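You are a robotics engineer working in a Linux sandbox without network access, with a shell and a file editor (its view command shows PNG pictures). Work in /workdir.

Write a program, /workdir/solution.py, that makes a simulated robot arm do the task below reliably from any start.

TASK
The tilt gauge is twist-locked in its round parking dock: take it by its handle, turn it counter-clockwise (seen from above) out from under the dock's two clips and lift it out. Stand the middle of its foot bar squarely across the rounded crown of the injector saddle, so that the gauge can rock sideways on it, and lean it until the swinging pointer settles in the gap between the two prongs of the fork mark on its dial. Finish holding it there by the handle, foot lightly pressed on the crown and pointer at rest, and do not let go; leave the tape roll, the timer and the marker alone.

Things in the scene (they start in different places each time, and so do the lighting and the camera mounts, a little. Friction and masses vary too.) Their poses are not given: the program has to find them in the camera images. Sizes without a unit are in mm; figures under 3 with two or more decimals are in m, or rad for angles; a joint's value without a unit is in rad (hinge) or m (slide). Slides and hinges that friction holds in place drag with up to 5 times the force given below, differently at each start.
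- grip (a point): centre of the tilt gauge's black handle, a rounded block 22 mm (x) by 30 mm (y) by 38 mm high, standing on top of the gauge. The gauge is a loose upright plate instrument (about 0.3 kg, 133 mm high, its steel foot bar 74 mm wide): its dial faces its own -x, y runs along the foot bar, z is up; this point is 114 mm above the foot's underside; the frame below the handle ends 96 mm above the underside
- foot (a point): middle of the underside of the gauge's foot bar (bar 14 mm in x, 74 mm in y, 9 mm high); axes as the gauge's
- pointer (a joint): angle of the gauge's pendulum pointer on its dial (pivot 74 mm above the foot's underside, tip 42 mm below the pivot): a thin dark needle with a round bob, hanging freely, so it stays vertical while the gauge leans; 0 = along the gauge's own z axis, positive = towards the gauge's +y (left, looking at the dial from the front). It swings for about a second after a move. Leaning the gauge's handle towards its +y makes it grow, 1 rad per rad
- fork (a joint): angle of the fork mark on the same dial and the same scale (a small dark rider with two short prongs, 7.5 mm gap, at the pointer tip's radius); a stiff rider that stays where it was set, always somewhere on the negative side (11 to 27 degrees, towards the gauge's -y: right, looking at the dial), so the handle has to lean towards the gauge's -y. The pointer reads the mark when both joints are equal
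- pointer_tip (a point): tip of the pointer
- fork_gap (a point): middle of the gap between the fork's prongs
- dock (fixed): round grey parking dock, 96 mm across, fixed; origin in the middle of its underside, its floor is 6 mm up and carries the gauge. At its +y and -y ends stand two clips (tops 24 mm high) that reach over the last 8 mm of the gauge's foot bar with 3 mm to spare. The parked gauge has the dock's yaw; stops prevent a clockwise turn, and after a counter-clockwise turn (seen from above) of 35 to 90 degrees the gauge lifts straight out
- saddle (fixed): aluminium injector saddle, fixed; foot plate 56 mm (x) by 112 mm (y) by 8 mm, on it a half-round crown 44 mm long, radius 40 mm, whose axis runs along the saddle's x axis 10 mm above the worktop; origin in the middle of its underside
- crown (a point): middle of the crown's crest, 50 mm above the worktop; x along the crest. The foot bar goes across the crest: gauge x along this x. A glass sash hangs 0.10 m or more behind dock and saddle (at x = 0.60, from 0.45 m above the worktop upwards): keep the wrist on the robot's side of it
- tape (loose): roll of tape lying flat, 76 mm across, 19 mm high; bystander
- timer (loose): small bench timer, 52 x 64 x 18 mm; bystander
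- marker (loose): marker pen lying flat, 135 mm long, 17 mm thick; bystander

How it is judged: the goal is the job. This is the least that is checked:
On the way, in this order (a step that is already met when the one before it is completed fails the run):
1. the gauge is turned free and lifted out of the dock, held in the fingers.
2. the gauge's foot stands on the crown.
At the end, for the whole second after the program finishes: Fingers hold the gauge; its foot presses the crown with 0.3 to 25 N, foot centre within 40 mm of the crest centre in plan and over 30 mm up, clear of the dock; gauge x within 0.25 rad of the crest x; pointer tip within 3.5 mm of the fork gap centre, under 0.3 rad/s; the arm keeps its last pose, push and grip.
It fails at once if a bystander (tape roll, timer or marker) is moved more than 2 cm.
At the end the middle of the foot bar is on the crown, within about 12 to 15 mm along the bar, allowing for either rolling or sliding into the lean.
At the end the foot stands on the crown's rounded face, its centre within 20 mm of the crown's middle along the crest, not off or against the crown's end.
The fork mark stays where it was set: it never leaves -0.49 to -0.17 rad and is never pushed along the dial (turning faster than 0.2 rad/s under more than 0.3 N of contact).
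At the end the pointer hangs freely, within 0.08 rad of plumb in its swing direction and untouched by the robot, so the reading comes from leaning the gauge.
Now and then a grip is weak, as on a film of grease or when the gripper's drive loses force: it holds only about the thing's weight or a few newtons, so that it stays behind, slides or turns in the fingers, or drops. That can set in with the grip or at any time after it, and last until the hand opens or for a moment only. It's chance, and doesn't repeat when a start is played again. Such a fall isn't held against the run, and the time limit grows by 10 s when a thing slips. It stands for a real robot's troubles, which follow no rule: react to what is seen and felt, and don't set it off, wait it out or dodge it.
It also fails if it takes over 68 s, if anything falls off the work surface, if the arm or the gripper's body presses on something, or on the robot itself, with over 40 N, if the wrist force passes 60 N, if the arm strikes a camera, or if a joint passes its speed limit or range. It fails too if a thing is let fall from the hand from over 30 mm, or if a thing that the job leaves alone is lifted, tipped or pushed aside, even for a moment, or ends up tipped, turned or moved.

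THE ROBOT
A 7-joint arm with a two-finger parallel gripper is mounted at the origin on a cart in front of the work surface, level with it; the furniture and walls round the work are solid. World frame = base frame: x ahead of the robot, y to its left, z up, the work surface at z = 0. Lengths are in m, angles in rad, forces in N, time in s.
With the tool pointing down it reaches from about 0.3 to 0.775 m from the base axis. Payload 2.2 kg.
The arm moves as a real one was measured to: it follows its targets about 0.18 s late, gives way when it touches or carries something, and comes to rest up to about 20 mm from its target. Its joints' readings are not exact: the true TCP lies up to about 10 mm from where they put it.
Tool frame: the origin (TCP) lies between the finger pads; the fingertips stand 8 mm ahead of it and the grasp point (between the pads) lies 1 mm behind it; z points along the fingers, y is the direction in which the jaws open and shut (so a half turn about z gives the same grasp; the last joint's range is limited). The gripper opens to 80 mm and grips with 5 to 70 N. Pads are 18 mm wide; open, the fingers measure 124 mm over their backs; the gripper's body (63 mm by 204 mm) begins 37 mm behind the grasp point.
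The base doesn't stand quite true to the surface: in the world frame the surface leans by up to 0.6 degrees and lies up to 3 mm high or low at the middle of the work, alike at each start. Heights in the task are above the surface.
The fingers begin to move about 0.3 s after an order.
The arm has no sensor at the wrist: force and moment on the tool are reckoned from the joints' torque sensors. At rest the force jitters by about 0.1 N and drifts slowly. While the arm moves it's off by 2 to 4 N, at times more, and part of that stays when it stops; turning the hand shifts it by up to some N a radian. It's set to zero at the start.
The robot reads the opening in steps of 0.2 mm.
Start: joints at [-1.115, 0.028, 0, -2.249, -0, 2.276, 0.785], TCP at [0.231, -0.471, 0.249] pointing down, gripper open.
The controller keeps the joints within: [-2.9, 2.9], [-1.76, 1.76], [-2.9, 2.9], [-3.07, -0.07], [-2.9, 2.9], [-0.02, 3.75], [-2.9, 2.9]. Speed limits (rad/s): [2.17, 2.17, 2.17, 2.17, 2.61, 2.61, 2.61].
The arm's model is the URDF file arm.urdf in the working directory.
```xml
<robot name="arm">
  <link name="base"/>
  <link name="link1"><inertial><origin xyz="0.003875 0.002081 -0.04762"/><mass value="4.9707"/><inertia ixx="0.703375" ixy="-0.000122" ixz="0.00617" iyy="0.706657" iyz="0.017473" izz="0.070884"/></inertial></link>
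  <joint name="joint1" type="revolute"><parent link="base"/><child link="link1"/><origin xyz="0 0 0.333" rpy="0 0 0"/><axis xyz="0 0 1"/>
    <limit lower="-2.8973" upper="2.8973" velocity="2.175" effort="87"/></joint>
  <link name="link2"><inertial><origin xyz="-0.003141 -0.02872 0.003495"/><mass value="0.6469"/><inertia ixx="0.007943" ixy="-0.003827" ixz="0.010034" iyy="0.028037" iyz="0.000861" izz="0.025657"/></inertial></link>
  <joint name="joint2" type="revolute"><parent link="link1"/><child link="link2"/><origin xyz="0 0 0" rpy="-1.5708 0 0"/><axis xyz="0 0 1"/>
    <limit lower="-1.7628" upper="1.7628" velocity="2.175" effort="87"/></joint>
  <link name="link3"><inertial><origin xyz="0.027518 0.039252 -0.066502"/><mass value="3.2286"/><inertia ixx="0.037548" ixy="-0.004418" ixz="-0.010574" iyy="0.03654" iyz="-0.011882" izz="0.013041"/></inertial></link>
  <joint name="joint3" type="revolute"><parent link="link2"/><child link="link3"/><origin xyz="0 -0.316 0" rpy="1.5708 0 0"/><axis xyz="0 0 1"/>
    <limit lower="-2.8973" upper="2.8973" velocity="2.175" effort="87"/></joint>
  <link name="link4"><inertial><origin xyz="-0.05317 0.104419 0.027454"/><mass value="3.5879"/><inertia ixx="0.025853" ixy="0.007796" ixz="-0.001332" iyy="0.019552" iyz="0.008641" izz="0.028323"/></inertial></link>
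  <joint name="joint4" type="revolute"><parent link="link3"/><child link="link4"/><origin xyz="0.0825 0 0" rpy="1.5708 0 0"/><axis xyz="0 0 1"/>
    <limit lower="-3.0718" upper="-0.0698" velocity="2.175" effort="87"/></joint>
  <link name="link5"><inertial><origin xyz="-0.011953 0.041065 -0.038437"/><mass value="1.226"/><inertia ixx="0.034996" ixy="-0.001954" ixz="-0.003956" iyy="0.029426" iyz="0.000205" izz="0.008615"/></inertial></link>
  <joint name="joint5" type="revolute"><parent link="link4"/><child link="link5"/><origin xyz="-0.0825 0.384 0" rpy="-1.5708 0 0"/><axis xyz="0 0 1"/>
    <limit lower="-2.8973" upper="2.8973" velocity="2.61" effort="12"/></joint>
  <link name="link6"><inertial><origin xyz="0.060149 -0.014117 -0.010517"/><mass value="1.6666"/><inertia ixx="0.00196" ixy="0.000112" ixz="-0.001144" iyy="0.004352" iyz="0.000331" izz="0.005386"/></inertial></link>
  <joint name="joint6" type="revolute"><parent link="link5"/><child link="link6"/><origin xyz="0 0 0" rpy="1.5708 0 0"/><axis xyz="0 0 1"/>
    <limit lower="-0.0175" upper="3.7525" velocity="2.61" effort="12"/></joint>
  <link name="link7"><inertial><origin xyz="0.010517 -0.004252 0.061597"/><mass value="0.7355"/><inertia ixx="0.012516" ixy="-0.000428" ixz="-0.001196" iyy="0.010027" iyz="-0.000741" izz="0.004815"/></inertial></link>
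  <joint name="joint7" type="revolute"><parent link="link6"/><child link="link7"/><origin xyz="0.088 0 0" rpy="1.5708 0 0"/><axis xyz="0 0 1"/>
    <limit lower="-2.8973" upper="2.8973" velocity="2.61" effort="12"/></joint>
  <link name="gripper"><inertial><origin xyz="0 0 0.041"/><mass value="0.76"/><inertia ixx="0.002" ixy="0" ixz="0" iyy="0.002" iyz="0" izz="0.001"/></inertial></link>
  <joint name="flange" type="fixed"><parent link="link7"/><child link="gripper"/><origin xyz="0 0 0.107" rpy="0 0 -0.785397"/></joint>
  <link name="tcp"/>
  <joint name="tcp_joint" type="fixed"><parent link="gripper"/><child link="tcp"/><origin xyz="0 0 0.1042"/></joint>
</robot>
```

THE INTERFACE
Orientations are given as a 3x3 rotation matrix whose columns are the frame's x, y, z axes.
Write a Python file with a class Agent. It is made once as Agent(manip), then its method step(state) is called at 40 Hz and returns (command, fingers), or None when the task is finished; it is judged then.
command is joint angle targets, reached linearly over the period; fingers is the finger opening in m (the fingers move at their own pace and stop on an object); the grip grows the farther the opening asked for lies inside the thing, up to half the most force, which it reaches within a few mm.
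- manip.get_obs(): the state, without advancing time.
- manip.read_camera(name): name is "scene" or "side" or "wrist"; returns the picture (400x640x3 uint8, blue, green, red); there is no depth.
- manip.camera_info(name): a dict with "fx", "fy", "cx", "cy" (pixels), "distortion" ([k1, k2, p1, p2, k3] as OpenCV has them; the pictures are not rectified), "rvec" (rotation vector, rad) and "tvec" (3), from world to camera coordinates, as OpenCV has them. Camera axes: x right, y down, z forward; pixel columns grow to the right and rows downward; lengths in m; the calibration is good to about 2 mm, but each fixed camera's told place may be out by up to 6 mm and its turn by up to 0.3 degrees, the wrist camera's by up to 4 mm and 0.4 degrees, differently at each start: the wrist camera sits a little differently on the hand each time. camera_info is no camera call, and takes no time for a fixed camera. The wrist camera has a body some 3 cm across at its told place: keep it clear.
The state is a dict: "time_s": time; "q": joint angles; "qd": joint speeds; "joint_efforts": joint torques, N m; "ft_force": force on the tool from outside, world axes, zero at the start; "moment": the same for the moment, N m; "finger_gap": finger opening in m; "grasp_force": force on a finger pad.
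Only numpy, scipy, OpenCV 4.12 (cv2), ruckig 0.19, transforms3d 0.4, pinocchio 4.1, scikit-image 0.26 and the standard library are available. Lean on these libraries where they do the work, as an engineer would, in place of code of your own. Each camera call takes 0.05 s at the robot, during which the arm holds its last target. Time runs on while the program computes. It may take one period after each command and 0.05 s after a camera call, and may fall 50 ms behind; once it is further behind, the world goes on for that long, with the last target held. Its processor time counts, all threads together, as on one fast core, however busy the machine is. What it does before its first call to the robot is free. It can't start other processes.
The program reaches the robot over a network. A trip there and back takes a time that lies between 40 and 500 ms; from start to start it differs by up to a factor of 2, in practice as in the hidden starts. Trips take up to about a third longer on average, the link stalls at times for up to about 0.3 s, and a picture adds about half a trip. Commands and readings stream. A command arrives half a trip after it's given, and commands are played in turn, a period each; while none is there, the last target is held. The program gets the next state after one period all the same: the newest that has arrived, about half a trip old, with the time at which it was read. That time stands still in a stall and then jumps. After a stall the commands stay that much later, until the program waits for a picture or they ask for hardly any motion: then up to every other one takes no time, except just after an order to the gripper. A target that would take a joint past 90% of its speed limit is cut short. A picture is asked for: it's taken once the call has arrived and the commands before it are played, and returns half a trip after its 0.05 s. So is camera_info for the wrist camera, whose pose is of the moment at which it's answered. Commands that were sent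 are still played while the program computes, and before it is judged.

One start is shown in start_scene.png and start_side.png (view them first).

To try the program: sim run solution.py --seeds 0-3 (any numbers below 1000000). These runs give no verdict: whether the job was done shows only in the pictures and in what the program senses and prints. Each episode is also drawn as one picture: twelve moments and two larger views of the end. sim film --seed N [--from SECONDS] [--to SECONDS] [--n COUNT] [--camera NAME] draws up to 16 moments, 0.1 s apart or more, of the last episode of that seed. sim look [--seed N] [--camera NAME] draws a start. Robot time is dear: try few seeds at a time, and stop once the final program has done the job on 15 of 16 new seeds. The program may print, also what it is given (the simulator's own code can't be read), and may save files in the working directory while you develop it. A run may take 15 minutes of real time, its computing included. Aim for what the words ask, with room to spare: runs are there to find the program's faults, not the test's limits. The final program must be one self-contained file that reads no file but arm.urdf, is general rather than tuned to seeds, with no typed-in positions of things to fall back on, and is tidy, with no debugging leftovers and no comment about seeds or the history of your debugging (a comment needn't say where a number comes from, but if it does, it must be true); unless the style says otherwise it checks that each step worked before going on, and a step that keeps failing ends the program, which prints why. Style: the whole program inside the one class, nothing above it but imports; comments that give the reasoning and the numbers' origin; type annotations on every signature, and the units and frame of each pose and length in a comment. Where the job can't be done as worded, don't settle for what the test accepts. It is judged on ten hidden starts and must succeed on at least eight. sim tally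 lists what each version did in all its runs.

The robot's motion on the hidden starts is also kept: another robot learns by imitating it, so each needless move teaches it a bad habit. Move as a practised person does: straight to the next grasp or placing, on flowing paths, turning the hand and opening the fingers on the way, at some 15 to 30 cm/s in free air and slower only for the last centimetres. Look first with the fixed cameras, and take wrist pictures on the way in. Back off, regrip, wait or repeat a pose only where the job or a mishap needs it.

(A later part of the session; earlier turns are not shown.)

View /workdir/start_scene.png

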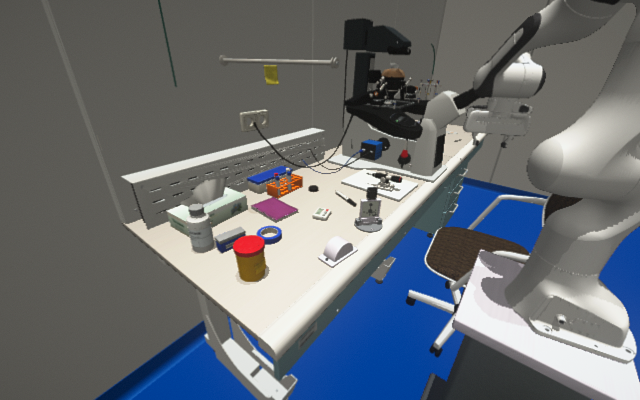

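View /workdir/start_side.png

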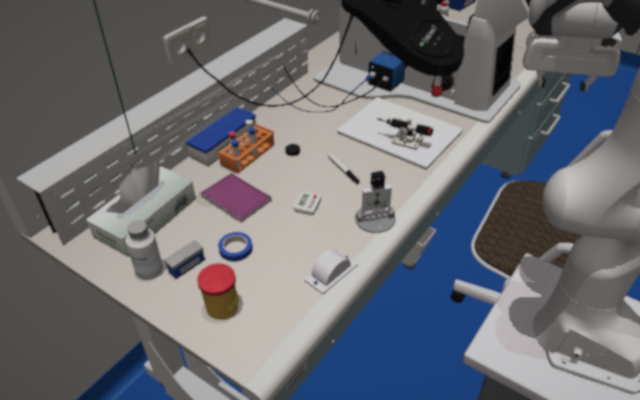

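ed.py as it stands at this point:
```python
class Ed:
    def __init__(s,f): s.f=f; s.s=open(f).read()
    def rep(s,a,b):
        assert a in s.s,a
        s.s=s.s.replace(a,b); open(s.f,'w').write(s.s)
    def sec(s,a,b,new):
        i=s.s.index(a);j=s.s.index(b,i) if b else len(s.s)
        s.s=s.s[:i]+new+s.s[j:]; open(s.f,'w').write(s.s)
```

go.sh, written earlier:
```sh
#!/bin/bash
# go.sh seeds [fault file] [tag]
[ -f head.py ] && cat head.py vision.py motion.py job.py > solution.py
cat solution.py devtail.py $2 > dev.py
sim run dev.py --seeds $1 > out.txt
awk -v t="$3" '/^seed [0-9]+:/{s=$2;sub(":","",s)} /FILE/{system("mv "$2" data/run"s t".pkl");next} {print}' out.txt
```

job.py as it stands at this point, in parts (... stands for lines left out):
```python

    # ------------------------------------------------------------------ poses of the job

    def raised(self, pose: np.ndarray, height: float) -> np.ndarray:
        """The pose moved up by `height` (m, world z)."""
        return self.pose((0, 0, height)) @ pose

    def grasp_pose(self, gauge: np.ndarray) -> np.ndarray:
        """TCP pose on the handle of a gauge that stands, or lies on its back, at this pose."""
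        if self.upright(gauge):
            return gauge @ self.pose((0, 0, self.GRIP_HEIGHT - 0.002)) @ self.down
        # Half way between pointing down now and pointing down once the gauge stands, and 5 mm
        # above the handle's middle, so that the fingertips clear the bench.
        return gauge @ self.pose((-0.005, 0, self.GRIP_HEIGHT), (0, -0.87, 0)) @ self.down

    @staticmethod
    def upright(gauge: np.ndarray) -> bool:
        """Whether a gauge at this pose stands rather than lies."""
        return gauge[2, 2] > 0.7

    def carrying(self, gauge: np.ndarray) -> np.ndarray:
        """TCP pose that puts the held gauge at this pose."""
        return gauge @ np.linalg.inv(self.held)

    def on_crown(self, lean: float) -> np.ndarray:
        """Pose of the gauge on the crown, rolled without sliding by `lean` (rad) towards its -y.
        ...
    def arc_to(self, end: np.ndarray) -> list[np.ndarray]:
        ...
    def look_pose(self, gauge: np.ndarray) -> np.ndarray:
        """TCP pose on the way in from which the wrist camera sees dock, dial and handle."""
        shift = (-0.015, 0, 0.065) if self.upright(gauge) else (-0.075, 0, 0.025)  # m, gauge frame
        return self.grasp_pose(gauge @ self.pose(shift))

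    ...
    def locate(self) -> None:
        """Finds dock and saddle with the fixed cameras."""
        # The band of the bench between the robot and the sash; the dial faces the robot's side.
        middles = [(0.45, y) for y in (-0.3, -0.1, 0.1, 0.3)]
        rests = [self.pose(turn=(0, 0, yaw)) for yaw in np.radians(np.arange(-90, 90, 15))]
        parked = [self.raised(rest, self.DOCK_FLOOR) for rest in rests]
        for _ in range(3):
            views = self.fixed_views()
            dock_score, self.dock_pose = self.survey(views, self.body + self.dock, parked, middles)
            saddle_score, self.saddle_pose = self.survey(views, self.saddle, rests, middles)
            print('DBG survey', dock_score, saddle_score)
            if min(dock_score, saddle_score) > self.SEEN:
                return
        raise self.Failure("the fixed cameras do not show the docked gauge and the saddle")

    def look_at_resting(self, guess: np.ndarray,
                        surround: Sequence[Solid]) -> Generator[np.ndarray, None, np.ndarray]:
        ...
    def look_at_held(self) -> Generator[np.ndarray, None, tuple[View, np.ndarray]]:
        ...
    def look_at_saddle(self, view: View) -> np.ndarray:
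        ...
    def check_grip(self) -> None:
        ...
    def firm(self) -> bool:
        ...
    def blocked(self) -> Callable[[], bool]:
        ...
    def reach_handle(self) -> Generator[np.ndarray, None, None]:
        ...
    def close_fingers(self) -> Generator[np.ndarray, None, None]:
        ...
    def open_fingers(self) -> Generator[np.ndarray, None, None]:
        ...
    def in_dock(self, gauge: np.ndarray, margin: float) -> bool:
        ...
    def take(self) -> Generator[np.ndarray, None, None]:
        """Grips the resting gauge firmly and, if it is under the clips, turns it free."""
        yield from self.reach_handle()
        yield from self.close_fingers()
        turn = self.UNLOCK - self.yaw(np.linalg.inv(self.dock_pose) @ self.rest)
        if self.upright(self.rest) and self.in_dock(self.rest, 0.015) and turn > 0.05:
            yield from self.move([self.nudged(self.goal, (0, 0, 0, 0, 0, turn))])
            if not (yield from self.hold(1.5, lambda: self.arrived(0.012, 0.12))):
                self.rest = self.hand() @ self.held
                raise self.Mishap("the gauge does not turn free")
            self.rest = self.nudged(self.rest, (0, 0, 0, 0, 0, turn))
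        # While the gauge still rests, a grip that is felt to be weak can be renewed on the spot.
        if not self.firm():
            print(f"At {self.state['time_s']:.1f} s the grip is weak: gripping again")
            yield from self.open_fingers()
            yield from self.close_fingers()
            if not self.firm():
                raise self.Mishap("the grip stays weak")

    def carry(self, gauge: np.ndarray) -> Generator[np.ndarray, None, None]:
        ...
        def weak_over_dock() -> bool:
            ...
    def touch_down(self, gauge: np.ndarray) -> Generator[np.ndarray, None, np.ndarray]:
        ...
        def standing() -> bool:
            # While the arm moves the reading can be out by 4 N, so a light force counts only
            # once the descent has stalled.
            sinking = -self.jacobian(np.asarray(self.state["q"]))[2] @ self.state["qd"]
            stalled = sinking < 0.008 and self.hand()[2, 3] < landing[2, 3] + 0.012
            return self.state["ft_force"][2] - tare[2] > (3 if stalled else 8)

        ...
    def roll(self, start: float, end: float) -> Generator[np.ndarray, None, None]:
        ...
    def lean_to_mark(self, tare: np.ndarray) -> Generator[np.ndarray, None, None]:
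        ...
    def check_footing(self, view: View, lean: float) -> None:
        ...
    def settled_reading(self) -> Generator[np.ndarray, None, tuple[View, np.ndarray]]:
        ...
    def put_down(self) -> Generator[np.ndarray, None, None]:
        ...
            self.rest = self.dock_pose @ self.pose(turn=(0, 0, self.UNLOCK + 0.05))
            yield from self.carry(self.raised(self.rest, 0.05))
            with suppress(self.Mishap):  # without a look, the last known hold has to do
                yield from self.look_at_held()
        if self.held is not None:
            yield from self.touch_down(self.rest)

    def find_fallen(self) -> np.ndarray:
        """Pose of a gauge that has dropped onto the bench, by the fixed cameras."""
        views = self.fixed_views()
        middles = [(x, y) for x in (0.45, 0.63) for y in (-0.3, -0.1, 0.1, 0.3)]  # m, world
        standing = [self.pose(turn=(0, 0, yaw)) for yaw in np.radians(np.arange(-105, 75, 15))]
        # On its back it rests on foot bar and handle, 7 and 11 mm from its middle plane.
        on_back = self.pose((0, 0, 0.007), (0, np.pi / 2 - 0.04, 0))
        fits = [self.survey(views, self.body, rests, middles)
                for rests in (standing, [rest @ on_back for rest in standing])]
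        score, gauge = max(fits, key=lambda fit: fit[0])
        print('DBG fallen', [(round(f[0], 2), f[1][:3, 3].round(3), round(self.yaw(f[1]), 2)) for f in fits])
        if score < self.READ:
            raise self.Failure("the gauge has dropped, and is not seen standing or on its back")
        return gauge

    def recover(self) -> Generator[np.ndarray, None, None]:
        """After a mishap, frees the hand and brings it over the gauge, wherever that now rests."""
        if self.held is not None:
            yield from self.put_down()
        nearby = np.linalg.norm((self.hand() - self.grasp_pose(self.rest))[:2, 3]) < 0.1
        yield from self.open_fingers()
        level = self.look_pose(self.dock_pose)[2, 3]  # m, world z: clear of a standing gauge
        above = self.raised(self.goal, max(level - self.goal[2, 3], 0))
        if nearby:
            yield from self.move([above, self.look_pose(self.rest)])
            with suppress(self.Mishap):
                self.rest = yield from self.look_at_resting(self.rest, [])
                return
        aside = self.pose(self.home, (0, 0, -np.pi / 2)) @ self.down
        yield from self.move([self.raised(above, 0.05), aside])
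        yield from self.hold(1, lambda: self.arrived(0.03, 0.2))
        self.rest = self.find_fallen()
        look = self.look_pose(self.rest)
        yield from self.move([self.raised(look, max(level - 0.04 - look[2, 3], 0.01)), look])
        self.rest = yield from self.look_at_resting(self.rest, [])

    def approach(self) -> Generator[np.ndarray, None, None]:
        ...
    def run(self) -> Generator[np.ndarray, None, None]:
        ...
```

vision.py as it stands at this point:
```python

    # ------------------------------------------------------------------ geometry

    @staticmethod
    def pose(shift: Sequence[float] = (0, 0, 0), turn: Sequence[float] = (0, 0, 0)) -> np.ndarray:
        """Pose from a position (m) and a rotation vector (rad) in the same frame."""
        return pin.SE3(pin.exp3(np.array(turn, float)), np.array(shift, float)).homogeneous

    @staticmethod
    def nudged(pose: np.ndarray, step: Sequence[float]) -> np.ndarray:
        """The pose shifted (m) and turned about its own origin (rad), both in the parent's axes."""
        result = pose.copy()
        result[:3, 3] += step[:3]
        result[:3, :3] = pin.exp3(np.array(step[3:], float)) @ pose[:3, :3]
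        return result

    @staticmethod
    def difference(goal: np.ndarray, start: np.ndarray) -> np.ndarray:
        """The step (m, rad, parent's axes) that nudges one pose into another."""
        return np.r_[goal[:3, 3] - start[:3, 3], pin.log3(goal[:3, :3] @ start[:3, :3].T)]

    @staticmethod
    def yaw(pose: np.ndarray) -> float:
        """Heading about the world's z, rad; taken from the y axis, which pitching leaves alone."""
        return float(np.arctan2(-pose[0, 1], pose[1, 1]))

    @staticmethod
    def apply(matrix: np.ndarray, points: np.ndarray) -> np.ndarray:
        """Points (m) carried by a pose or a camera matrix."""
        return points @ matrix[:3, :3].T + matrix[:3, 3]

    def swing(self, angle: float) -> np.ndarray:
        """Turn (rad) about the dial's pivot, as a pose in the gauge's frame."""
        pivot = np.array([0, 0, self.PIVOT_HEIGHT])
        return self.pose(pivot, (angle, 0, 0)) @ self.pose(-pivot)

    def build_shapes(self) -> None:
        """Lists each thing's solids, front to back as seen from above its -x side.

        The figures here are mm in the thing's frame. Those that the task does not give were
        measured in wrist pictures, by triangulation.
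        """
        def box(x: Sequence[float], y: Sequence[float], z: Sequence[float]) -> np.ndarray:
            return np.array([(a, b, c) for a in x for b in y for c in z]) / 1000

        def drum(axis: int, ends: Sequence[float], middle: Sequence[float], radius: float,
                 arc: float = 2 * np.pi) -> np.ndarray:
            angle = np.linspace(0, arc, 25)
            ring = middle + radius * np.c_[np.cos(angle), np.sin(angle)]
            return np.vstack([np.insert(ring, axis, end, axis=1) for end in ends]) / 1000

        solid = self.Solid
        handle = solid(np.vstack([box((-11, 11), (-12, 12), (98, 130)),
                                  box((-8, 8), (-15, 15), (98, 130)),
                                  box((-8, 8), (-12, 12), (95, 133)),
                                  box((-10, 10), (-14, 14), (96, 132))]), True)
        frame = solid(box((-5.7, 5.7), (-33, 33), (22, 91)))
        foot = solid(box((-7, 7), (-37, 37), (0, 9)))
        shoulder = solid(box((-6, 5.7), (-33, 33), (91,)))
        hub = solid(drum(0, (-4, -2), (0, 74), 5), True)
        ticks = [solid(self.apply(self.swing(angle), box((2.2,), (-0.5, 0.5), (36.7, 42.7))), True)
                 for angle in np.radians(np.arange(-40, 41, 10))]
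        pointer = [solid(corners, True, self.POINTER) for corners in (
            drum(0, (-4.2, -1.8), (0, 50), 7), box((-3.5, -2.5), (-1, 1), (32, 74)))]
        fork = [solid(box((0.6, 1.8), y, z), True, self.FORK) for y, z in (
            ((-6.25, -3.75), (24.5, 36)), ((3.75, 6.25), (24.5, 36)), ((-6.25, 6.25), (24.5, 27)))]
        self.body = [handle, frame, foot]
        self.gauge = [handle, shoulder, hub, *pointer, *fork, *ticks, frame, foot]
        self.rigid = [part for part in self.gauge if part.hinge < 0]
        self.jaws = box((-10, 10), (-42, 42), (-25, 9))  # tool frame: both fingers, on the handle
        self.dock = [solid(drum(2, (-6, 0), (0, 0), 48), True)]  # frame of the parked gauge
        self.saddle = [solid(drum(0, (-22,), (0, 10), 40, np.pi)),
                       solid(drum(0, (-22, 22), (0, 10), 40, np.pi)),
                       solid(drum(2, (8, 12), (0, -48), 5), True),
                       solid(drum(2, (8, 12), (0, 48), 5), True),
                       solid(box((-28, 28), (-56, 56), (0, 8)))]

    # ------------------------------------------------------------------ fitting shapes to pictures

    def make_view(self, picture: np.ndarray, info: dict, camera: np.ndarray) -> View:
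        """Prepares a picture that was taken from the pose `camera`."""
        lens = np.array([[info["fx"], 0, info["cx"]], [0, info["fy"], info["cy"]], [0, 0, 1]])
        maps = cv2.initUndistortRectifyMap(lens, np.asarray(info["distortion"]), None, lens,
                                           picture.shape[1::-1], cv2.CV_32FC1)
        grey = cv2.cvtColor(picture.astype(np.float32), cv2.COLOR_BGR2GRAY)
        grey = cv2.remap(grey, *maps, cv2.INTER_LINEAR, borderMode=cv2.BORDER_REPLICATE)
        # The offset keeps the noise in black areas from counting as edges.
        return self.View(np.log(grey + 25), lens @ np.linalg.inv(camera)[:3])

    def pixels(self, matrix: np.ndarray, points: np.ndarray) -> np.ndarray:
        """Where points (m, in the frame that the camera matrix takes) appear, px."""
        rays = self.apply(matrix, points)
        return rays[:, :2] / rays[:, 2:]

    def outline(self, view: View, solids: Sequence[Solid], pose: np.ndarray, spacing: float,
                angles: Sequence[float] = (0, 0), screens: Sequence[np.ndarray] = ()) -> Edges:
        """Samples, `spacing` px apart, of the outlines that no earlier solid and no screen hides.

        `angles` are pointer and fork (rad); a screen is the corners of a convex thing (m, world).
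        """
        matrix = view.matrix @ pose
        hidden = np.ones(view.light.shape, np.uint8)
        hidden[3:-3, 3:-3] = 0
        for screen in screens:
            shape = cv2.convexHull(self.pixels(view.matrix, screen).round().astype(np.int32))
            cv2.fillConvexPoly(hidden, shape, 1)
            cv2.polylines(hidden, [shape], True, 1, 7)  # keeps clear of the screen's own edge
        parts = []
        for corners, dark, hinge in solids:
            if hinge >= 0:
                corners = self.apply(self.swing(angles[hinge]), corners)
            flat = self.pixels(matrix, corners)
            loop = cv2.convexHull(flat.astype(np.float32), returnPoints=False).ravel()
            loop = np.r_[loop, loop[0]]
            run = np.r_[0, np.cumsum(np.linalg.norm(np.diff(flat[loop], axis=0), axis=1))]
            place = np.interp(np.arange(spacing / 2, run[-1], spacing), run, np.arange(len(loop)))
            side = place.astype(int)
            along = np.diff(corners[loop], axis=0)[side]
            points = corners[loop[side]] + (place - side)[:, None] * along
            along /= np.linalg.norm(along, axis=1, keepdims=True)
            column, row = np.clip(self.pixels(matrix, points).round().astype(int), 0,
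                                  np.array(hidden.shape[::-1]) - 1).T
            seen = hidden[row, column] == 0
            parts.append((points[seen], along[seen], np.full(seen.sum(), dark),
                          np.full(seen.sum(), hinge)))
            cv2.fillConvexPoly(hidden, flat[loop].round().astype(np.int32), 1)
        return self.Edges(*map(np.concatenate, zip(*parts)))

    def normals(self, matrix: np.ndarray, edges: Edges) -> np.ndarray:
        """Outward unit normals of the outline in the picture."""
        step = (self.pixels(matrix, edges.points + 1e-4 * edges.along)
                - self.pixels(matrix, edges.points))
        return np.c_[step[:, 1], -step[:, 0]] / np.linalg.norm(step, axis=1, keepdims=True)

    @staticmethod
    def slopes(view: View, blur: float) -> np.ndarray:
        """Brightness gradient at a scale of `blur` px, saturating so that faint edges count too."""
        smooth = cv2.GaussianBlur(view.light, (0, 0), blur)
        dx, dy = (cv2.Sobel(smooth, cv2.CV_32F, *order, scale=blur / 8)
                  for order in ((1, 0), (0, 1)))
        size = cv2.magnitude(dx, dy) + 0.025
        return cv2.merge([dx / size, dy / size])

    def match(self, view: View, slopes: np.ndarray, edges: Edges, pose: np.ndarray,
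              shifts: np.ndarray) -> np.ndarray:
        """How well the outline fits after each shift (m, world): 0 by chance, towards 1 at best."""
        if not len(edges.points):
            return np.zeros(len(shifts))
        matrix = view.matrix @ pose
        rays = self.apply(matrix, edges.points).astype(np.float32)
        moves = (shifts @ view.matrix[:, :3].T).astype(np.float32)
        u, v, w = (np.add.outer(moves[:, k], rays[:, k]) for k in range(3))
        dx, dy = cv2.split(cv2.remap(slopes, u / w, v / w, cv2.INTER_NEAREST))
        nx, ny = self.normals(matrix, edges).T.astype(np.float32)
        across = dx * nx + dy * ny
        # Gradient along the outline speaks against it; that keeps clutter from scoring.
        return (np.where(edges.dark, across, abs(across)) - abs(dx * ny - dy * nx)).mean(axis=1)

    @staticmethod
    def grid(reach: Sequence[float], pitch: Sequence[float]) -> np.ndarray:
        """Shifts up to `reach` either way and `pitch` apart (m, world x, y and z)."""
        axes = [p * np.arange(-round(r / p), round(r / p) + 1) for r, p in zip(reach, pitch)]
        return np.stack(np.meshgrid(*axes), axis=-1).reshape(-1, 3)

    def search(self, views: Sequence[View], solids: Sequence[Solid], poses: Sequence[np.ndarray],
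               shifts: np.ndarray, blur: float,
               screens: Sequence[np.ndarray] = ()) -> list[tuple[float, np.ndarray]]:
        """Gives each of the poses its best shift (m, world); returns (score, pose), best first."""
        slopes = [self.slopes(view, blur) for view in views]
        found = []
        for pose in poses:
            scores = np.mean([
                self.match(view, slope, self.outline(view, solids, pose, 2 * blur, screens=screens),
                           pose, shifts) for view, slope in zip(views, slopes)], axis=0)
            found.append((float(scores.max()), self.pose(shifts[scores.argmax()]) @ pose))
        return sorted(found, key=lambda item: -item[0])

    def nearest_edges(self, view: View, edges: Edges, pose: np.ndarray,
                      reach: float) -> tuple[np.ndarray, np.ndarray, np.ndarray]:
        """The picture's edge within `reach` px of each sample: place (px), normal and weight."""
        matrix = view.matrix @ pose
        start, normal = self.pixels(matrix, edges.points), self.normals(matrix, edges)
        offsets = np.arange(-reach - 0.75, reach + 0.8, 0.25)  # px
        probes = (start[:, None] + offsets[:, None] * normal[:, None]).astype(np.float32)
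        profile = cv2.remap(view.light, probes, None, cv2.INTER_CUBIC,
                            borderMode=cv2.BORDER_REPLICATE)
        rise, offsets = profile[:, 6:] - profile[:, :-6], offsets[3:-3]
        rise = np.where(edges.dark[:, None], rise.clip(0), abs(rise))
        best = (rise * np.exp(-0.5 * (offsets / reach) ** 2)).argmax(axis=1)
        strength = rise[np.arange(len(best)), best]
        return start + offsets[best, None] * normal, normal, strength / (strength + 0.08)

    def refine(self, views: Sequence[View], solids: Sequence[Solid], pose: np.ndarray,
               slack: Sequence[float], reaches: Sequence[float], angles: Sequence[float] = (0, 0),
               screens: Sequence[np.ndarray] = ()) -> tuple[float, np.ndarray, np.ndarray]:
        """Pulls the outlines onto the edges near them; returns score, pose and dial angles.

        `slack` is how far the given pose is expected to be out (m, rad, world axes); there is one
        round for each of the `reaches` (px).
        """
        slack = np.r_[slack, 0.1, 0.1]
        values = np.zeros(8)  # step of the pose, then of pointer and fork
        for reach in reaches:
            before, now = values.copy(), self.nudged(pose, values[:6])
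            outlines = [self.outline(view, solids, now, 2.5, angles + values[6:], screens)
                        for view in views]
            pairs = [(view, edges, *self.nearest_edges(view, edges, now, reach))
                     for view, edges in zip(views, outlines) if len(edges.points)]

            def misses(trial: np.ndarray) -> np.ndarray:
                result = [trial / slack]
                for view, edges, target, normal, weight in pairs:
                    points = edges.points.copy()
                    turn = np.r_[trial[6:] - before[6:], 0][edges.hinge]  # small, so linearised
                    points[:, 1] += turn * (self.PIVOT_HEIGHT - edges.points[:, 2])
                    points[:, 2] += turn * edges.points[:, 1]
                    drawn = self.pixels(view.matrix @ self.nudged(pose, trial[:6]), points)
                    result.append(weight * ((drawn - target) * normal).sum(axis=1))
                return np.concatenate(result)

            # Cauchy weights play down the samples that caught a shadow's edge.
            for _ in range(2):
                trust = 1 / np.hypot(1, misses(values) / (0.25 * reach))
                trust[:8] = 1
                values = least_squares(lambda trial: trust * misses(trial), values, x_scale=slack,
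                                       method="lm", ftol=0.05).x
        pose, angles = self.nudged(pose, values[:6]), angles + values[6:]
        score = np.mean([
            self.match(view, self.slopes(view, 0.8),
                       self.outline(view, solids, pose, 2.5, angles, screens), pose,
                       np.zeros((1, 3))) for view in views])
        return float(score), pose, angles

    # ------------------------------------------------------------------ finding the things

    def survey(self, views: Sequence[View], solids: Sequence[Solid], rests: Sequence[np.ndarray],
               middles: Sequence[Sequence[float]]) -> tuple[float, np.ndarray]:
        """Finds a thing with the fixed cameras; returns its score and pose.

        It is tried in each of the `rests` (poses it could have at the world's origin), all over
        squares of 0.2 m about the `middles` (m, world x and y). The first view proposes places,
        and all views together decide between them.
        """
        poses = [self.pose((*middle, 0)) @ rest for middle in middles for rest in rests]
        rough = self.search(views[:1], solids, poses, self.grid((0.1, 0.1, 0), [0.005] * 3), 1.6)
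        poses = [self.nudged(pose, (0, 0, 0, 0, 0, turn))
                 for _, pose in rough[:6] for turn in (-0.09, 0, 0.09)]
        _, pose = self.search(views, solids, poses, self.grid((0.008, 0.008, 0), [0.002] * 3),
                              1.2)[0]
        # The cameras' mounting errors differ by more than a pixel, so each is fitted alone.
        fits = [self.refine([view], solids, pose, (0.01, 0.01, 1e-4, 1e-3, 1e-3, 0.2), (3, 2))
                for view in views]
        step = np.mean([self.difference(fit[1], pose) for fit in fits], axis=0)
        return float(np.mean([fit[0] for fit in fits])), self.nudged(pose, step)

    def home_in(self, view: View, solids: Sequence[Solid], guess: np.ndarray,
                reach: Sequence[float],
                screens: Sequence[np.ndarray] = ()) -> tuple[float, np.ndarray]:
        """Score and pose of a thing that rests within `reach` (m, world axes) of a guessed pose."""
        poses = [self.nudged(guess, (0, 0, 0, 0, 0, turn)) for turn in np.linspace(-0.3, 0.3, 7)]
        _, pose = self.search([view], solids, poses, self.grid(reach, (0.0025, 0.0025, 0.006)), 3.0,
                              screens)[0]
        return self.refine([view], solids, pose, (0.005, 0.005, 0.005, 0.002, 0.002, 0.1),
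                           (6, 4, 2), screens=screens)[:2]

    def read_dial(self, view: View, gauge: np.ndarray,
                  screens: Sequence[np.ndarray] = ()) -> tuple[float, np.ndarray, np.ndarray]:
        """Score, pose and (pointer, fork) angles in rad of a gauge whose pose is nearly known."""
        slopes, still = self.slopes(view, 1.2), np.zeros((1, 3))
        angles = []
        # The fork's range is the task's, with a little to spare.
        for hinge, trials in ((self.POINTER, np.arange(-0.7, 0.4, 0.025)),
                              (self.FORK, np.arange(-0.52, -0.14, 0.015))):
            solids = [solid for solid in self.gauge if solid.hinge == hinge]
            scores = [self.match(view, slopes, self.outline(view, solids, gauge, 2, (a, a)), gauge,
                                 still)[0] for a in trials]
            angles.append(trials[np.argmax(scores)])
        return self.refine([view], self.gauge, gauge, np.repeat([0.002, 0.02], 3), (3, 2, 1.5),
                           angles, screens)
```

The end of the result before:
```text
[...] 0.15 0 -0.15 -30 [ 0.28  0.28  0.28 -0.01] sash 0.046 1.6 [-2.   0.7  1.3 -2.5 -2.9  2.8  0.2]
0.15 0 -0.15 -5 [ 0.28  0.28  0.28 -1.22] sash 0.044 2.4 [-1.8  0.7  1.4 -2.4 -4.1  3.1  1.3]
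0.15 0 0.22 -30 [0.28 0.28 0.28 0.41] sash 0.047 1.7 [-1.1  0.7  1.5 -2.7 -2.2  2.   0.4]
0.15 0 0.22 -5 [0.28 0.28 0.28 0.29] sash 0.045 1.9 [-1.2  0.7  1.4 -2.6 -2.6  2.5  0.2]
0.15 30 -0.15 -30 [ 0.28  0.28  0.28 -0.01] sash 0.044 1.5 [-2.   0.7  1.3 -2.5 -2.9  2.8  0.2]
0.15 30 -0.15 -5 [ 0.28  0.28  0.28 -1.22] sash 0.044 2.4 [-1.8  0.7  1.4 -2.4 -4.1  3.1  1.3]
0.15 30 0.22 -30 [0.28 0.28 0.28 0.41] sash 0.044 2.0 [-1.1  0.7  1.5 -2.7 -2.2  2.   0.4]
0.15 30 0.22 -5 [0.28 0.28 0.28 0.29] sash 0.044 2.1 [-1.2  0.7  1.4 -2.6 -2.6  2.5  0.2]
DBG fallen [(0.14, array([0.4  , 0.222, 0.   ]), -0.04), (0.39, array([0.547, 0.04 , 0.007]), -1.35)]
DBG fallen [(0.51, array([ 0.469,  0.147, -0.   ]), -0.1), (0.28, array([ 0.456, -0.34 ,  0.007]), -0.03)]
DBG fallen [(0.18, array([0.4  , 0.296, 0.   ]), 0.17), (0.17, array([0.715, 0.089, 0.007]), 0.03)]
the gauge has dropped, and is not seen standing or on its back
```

```bash
cd /workdir; cp job.py job_lying.bak; python - <<'E'
from ed import Ed
j=Ed('job.py')
j.sec("    def grasp_pose","    def carrying",'''    def grasp_pose(self, gauge: np.ndarray) -> np.ndarray:
        """TCP pose on the handle of a gauge at this pose; 2 mm low, which leaves room to slip."""
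        return gauge @ self.pose((0, 0, self.GRIP_HEIGHT - 0.002)) @ self.down

''')
j.sec("        shift = (-0.015","\n    # ----","        return self.grasp_pose(gauge @ self.pose((-0.015, 0, 0.065)))\n")
j.rep("self.upright(self.rest) and ","")
j.sec("    def find_fallen","    def recover",'''    def find_dropped(self) -> np.ndarray:
        """Pose of a gauge that has dropped and landed on its foot, by the fixed cameras.

        A toppled one is left alone: the slanted grasp that could stand it up again would bring
        the forearm against the sash and the gripper's body down among the bystanders.
        """
        score, gauge = self.survey(self.fixed_views(), self.body, 0.0)
        print('DBG dropped', score, gauge[:3, 3])
        if score < self.READ:
            raise self.Failure("the gauge has dropped and does not stand on the bench")
        return gauge

''')
j.sec("        self.rest = self.find_fallen()","        self.rest = yield from self.look_at_resting(self.rest, [])\n\n    def approach",'''        self.rest = self.find_dropped()
        yield from self.move([self.look_pose(self.rest)])
''')
j.sec("        # The band of the bench","        for _ in range(3)","")
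j.rep("self.body + self.dock, parked, middles","self.body + self.dock, self.DOCK_FLOOR");j.rep("self.saddle, rests, middles","self.saddle, 0.0")
j.rep("sinking = -self.jacobian(np.asarray(self.state[\"q\"]))[2] @ self.state[\"qd\"]\n            stalled = sinking < 0.008","stalled = self.velocity()[2] > -0.008")
v=Ed('vision.py')
v.sec("    def survey(","        rough =",'''    def survey(self, views: Sequence[View], solids: Sequence[Solid],
               height: float) -> tuple[float, np.ndarray]:
        """Score and pose, by the fixed cameras, of a thing standing `height` (m) above the bench.

        The whole strip between the bench's edge and the sash is searched, in squares of 0.2 m over
        which the outline hardly changes. Half a turn of headings is enough, as the outlines are
        the same from behind. The first view proposes places, and all views decide between them.
        """
        poses = [self.pose((0.5, y, height), (0, 0, yaw)) for y in (-0.3, -0.1, 0.1, 0.3)
                 for yaw in np.radians(np.arange(-105, 75, 15))]
''')
E
for x in "9 z:0.002:8" "7 way:0.5:20" "10 lean:-3:6"; do set -- $x; echo $2 > data/faults.txt; ./go.sh $1 fault.py f; done; ./go.sh 11-16
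```

```text
seed 9: ran (20.02 s, 0.87 s of it while the program computed)
  peaks (forces smoothed over 0.04 s; joint_speed as a share of its limit): {'wrist_N': 6.04, 'joint_speed': 0.63}
  printed:
    DBG survey 0.49118533730506897 0.39263691008090973
    FAULT z:0.002:8
    DBG standing 0.55 [ 0.0052 -0.0109  0.0031 -0.0039  0.0027 -0.037 ] -0.243
    At 8.4 s the grip has gone weak
    At 8.7 s the gauge has slipped out of the fingers
    DBG standing 0.56 [-0.002   0.0087 -0.0015  0.0013 -0.0003 -0.0027] -0.244
    DBG held 1 0.51 [ 0.0009  0.0005 -0.0026  0.0017 -0.0035  0.0038] [-0.013 -0.243] [-0.001 -0.001 -0.058]
    DBG saddle 0.55 [ 0.0049  0.0004 -0.0029 -0.0002 -0.0003  0.0043]
    DBG touch [-0.0006 -0.0013  0.005  -0.0067 -0.0029 -0.0012] 0.0001
    DBG held 1 0.49 [ 0.0001 -0.0003  0.0003  0.0029 -0.0006 -0.0017] [-0.242 -0.242] [ 0.238 -0.002 -0.039]
    DBG held 1 0.48 [-0.0001  0.      0.0001 -0.0005 -0.0027  0.0004] [-0.244 -0.243] [ 0.239 -0.004 -0.04 ]
    DBG lean -0.002 7.1 [ 0.0021 -0.001  -0.0005 -0.005  -0.0037  0.0004]
    DBG saddle 0.49 [-0.0012 -0.0003 -0.0045 -0.0003 -0.0012 -0.0006]
    DBG footing [ 0.0034  0.0004  0.004  -0.0046 -0.0024  0.0016] [ 0.0034 -0.0046  0.0542]
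    Done: pointer -0.244 rad, fork -0.243 rad, foot 7.1 N, grip 35 N
seed 9 drawn, picture: /workdir/pics/film_24_9.png
1 run
seed 7: ran (34.94 s, 1.08 s of it while the program computed)
  peaks (forces smoothed over 0.04 s; joint_speed as a share of its limit): {'wrist_N': 4.8, 'joint_speed': 0.69}
  printed:
    DBG survey 0.4908744841814041 0.4999338984489441
    FAULT way:0.5:20
    DBG standing 0.55 [ 0.0031 -0.0094  0.0014 -0.0047  0.0021  0.0106] -0.339
    At 10.1 s the gauge has slipped out of the fingers
    DBG dropped 0.5130500346422195 [ 4.69878619e-01  1.47487711e-01 -6.65086039e-07]
    DBG standing 0.55 [ 0.0075 -0.0061  0.0015 -0.0001 -0.0013 -0.0249] -0.33
    At 22.7 s the gauge has slipped out of the fingers
    DBG standing 0.57 [-0.0018  0.0068  0.001   0.0007 -0.0015 -0.0005] -0.334
    DBG held 1 0.53 [ 0.0008 -0.0012 -0.0024  0.0076 -0.0107  0.0046] [ 0.004 -0.331] [-0.011 -0.013 -0.106]
    DBG saddle 0.57 [ 0.0056  0.0055  0.0003 -0.0001  0.0003  0.003 ]
    DBG touch [-0.0004  0.0001  0.0037 -0.0025 -0.0032 -0.0004] -0.0024
    DBG held 1 0.49 [-0.0001 -0.0004 -0.0002  0.0034 -0.0026 -0.0029] [-0.335 -0.327] [ 0.328 -0.005 -0.093]
    DBG held 1 0.48 [-0.0001 -0.      0.0001  0.0001 -0.0008  0.001 ] [-0.337 -0.327] [ 0.328 -0.005 -0.094]
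    DBG lean -0.01 5.8 [ 0.0006  0.0007  0.0002 -0.006  -0.0045  0.001 ]
    DBG saddle 0.66 [-0.0018 -0.0014 -0.0045 -0.0004 -0.002  -0.0032]
    DBG footing [ 0.0024  0.0037  0.0036 -0.0053 -0.0015  0.0049] [ 0.0024 -0.0033  0.055 ]
    Done: pointer -0.337 rad, fork -0.327 rad, foot 5.8 N, grip 35 N
seed 7 drawn, picture: /workdir/pics/film_25_7.png
1 run
seed 10: ran (16.71 s, 0.68 s of it while the program computed)
  peaks (forces smoothed over 0.04 s; joint_speed as a share of its limit): {'wrist_N': 3.97, 'joint_speed': 0.45}
  printed:
    DBG survey 0.4126204252243042 0.3627005070447922
    FAULT lean:-3:6
    DBG standing 0.49 [ 0.004  -0.0122 -0.0003 -0.0016  0.0021  0.098 ] -0.259
    DBG held 1 0.46 [ 0.0004 -0.0005 -0.0022  0.0034 -0.014  -0.0017] [-0.004 -0.262] [-0.002 -0.017 -0.081]
    DBG saddle 0.57 [ 0.0028 -0.0029 -0.0024 -0.      0.0008  0.0003]
    DBG touch [-0.0007  0.0006  0.003  -0.0062  0.0027  0.0047] 0.0
    DBG held 1 0.43 [-0.0008 -0.0007 -0.0034  0.0062 -0.0092 -0.0054] [-0.264 -0.259] [ 0.253 -0.011 -0.08 ]
    DBG held 1 0.42 [-0.0004  0.0001  0.0006 -0.0013 -0.0065 -0.0003] [-0.272 -0.262] [ 0.255 -0.017 -0.082]
    DBG lean -0.01 4.1 [ 0.0009 -0.0012 -0.0012 -0.0059 -0.0178  0.0028]
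    DBG saddle 0.48 [-0.0022 -0.0001 -0.0037 -0.0004  0.0003 -0.0044]
    DBG footing [ 0.0031 -0.0002  0.0027 -0.0039 -0.0161  0.0117] [ 0.0031 -0.0051  0.0528]
    Done: pointer -0.272 rad, fork -0.262 rad, foot 4.1 N, grip 35 N
seed 10 drawn, picture: /workdir/pics/film_26_10.png
1 run
seed 11: ran (16.33 s, 0.72 s of it while the program computed)
  peaks (forces smoothed over 0.04 s; joint_speed as a share of its limit): {'wrist_N': 5.51, 'joint_speed': 0.45}
  printed:
    DBG survey 0.4654710739850998 0.37039265036582947
    DBG standing 0.59 [ 0.0036 -0.0021  0.0006 -0.0004 -0.0035 -0.0406] -0.389
    DBG held 1 0.51 [ 0.0012  0.0023 -0.0021  0.0033 -0.0153  0.0021] [-0.024 -0.39 ] [ 0.004 -0.014 -0.557]
    DBG saddle 0.61 [ 0.0025  0.0022 -0.0008 -0.0002  0.0002  0.0495]
    DBG touch [-0.0007 -0.0013  0.0012 -0.0064  0.0016 -0.009 ] -0.0
    DBG held 1 0.48 [ 0.0005 -0.0003 -0.      0.0022  0.0076 -0.0011] [-0.39  -0.387] [ 0.386  0.005 -0.507]
    DBG held 1 0.51 [ 0.0002 -0.0001 -0.0003  0.0018  0.0026  0.0003] [-0.385 -0.384] [ 0.384  0.008 -0.506]
    DBG lean -0.002 8.1 [ 0.0006 -0.002   0.0008 -0.0004  0.009   0.0047]
    DBG saddle 0.57 [-0.0024 -0.0007 -0.0022  0.0002  0.0008  0.0007]
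    DBG footing [ 0.0032  0.0014  0.0026 -0.0045  0.0079  0.0011] [ 0.0032 -0.0062  0.0535]
    Done: pointer -0.385 rad, fork -0.384 rad, foot 8.1 N, grip 35 N
seed 12: ran (16.0 s, 0.69 s of it while the program computed)
  peaks (forces smoothed over 0.04 s; joint_speed as a share of its limit): {'wrist_N': 11.87, 'joint_speed': 0.59}
  printed:
    DBG survey 0.45329590141773224 0.5047907084226608
    DBG standing 0.53 [-0.003  -0.0029  0.0024 -0.0041  0.0066  0.1513] -0.392
    DBG held 1 0.53 [ 0.0001  0.0009 -0.0025  0.0051 -0.0151  0.0012] [ 0.025 -0.393] [-0.009 -0.018 -0.535]
    DBG saddle 0.63 [ 0.0082 -0.0005 -0.0002 -0.     -0.0002 -0.0024]
    DBG touch [-0.0013 -0.0011  0.0047 -0.0027 -0.001  -0.0033] 0.0
    DBG held 1 0.51 [ 0.     -0.0002 -0.0001  0.0008 -0.0009 -0.0015] [-0.391 -0.394] [ 0.384 -0.003 -0.523]
    DBG held 1 0.5 [-0.      0.      0.     -0.0001 -0.0003 -0.0003] [-0.39  -0.394] [ 0.385 -0.003 -0.524]
    DBG lean 0.003 9.2 [ 0.0007  0.0019  0.001  -0.0071  0.0004  0.0042]
    DBG saddle 0.6 [-0.0028  0.0007 -0.0046  0.0001 -0.0004  0.0003]
    DBG footing [ 0.0024  0.0048  0.0041 -0.0067 -0.0012  0.0047] [ 0.0024 -0.0037  0.0561]
    Done: pointer -0.390 rad, fork -0.394 rad, foot 9.2 N, grip 35 N
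seed 13: ran (16.13 s, 0.68 s of it while the program computed)
  peaks (forces smoothed over 0.04 s; joint_speed as a share of its limit): {'wrist_N': 8.44, 'joint_speed': 0.74}
  printed:
    DBG survey 0.4413871020078659 0.46197593212127686
    DBG standing 0.53 [ 0.0071 -0.0004  0.0035 -0.0023  0.0021  0.076 ] -0.347
    DBG held 1 0.42 [ 0.0013  0.003  -0.0014  0.0004  0.0043  0.0082] [ 0.007 -0.344] [-0.001 -0.    -0.626]
    DBG saddle 0.4 [ 0.0023  0.0029 -0.0003 -0.0003 -0.0005 -0.    ]
    DBG touch [-0.0019 -0.0011  0.0034 -0.0024 -0.001   0.0048] 0.0
    DBG held 1 0.41 [ 0.0002 -0.0002 -0.      0.0017  0.0024 -0.0107] [-0.34  -0.343] [ 0.342 -0.002 -0.589]
    DBG held 1 0.41 [ 0.     -0.      0.      0.0003  0.0004 -0.0006] [-0.341 -0.343] [ 0.341 -0.002 -0.588]
    DBG lean 0.002 8.8 [ 0.0003  0.0019  0.0018 -0.005   0.0021  0.0114]
    DBG saddle 0.42 [-0.0018 -0.001  -0.0031  0.0001  0.0001  0.0023]
    DBG footing [ 0.0001  0.0051  0.0034 -0.0054  0.0019  0.009 ] [ 0.0001 -0.0021  0.0553]
    Done: pointer -0.341 rad, fork -0.343 rad, foot 8.8 N, grip 35 N
seed 14: ran (15.76 s, 0.69 s of it while the program computed)
  peaks (forces smoothed over 0.04 s; joint_speed as a share of its limit): {'wrist_N': 10.09, 'joint_speed': 0.55}
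  printed:
    DBG survey 0.4628211110830307 0.4316863566637039
    DBG standing 0.5 [-0.0007 -0.0064  0.0025 -0.0081  0.0041 -0.0138] -0.266
    DBG held 1 0.45 [-0.0002  0.0025 -0.0014 -0.0024 -0.0013  0.0073] [-0.001 -0.27 ] [ 0.003  0.002 -0.182]
    DBG saddle 0.47 [ 0.0072  0.0006 -0.0022 -0.0001 -0.0001  0.0005]
    DBG touch [ 0.0008 -0.0006  0.0049 -0.0065 -0.0062 -0.0006] 0.0
    DBG held 1 0.41 [ 0.     -0.0007  0.0002  0.0088  0.0038 -0.0099] [-0.259 -0.262] [ 0.256 -0.    -0.154]
    DBG held 1 0.42 [-0.0001  0.      0.     -0.0001 -0.0025 -0.0011] [-0.259 -0.262] [ 0.256 -0.003 -0.154]
    DBG lean 0.003 5.9 [ 0.0027 -0.001  -0.0008 -0.0106 -0.0013  0.0111]
    DBG saddle 0.42 [-0.0026  0.001  -0.0041 -0.0005 -0.0003 -0.0017]
    DBG footing [ 0.0056 -0.0001  0.0035 -0.0098  0.0009  0.013 ] [ 0.0056 -0.0054  0.0536]
    Done: pointer -0.259 rad, fork -0.262 rad, foot 5.9 N, grip 35 N
seed 15: ran (17.66 s, 0.65 s of it while the program computed)
  peaks (forces smoothed over 0.04 s; joint_speed as a share of its limit): {'wrist_N': 4.71, 'joint_speed': 0.46}
  printed:
    DBG survey 0.4939360022544861 0.47731319069862366
    DBG standing 0.52 [ 0.0065 -0.0059  0.005  -0.0044 -0.0012  0.0559] -0.213
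    DBG held 1 0.51 [ 0.0012 -0.0022 -0.0023 -0.0047 -0.0167 -0.0051] [-0.017 -0.214] [ 0.008 -0.022 -0.366]
    DBG saddle 0.61 [ 0.0012 -0.0098 -0.0043 -0.0002 -0.0002 -0.0158]
    DBG touch [-0.0011 -0.001   0.004  -0.008  -0.0013  0.0018] 0.0
    DBG held 1 0.5 [ 0.0001 -0.0001 -0.      0.0009  0.0001 -0.0016] [-0.225 -0.213] [ 0.211 -0.001 -0.385]
    DBG held 1 0.5 [-0.     -0.      0.      0.0001 -0.0002  0.0001] [-0.225 -0.213] [ 0.211 -0.001 -0.385]
    DBG lean -0.012 4.7 [ 0.0006 -0.0024 -0.0016 -0.0015 -0.0001  0.0022]
    DBG saddle 0.58 [-0.0014  0.0009 -0.005  -0.0004 -0.0003 -0.0002]
    DBG footing [ 0.0032 -0.0016  0.0037 -0.0011  0.0003  0.0024] [ 0.0032 -0.0058  0.0535]
    Done: pointer -0.225 rad, fork -0.213 rad, foot 4.7 N, grip 35 N
seed 16: ran (16.47 s, 0.66 s of it while the program computed)
  peaks (forces smoothed over 0.04 s; joint_speed as a share of its limit): {'wrist_N': 12.88, 'joint_speed': 0.52}
  printed:
    DBG survey 0.444304496049881 0.4610176235437393
    DBG standing 0.51 [ 0.0014 -0.009   0.0032 -0.0038  0.0004 -0.0695] -0.279
    DBG held 1 0.5 [ 0.0006  0.0005 -0.0014  0.0045 -0.0087  0.0041] [ 0.001 -0.279] [-0.003 -0.006 -0.095]
    DBG saddle 0.61 [ 0.0059  0.0051 -0.001  -0.0002  0.0001 -0.0001]
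    DBG touch [ 0.0004 -0.0004  0.0039 -0.007  -0.0058  0.0035] -0.0
    DBG held 1 0.49 [-0.0001 -0.0002 -0.      0.001  -0.0008 -0.0011] [-0.279 -0.277] [ 0.275 -0.002 -0.082]
    DBG held 1 0.49 [ 0.     -0.     -0.0001  0.0001  0.0006 -0.    ] [-0.28  -0.277] [ 0.275 -0.001 -0.081]
    DBG lean -0.003 4.7 [ 0.0022 -0.0006 -0.0006 -0.0036 -0.0011  0.0016]
    DBG saddle 0.61 [-0.0024  0.0002 -0.0041 -0.0004 -0.0002  0.001 ]
    DBG footing [ 0.0046  0.0005  0.0035 -0.0031 -0.0009  0.0009] [ 0.0046 -0.005   0.0538]
    Done: pointer -0.280 rad, fork -0.277 rad, foot 4.7 N, grip 35 N
seed 11 drawn, picture: /workdir/pics/film_32_11.png
seed 12 drawn, picture: /workdir/pics/film_32_12.png
seed 13 drawn, picture: /workdir/pics/film_32_13.png
seed 14 drawn, picture: /workdir/pics/film_32_14.png
seed 15 drawn, picture: /workdir/pics/film_32_15.png
seed 16 drawn, picture: /workdir/pics/film_32_16.png
6 run
```

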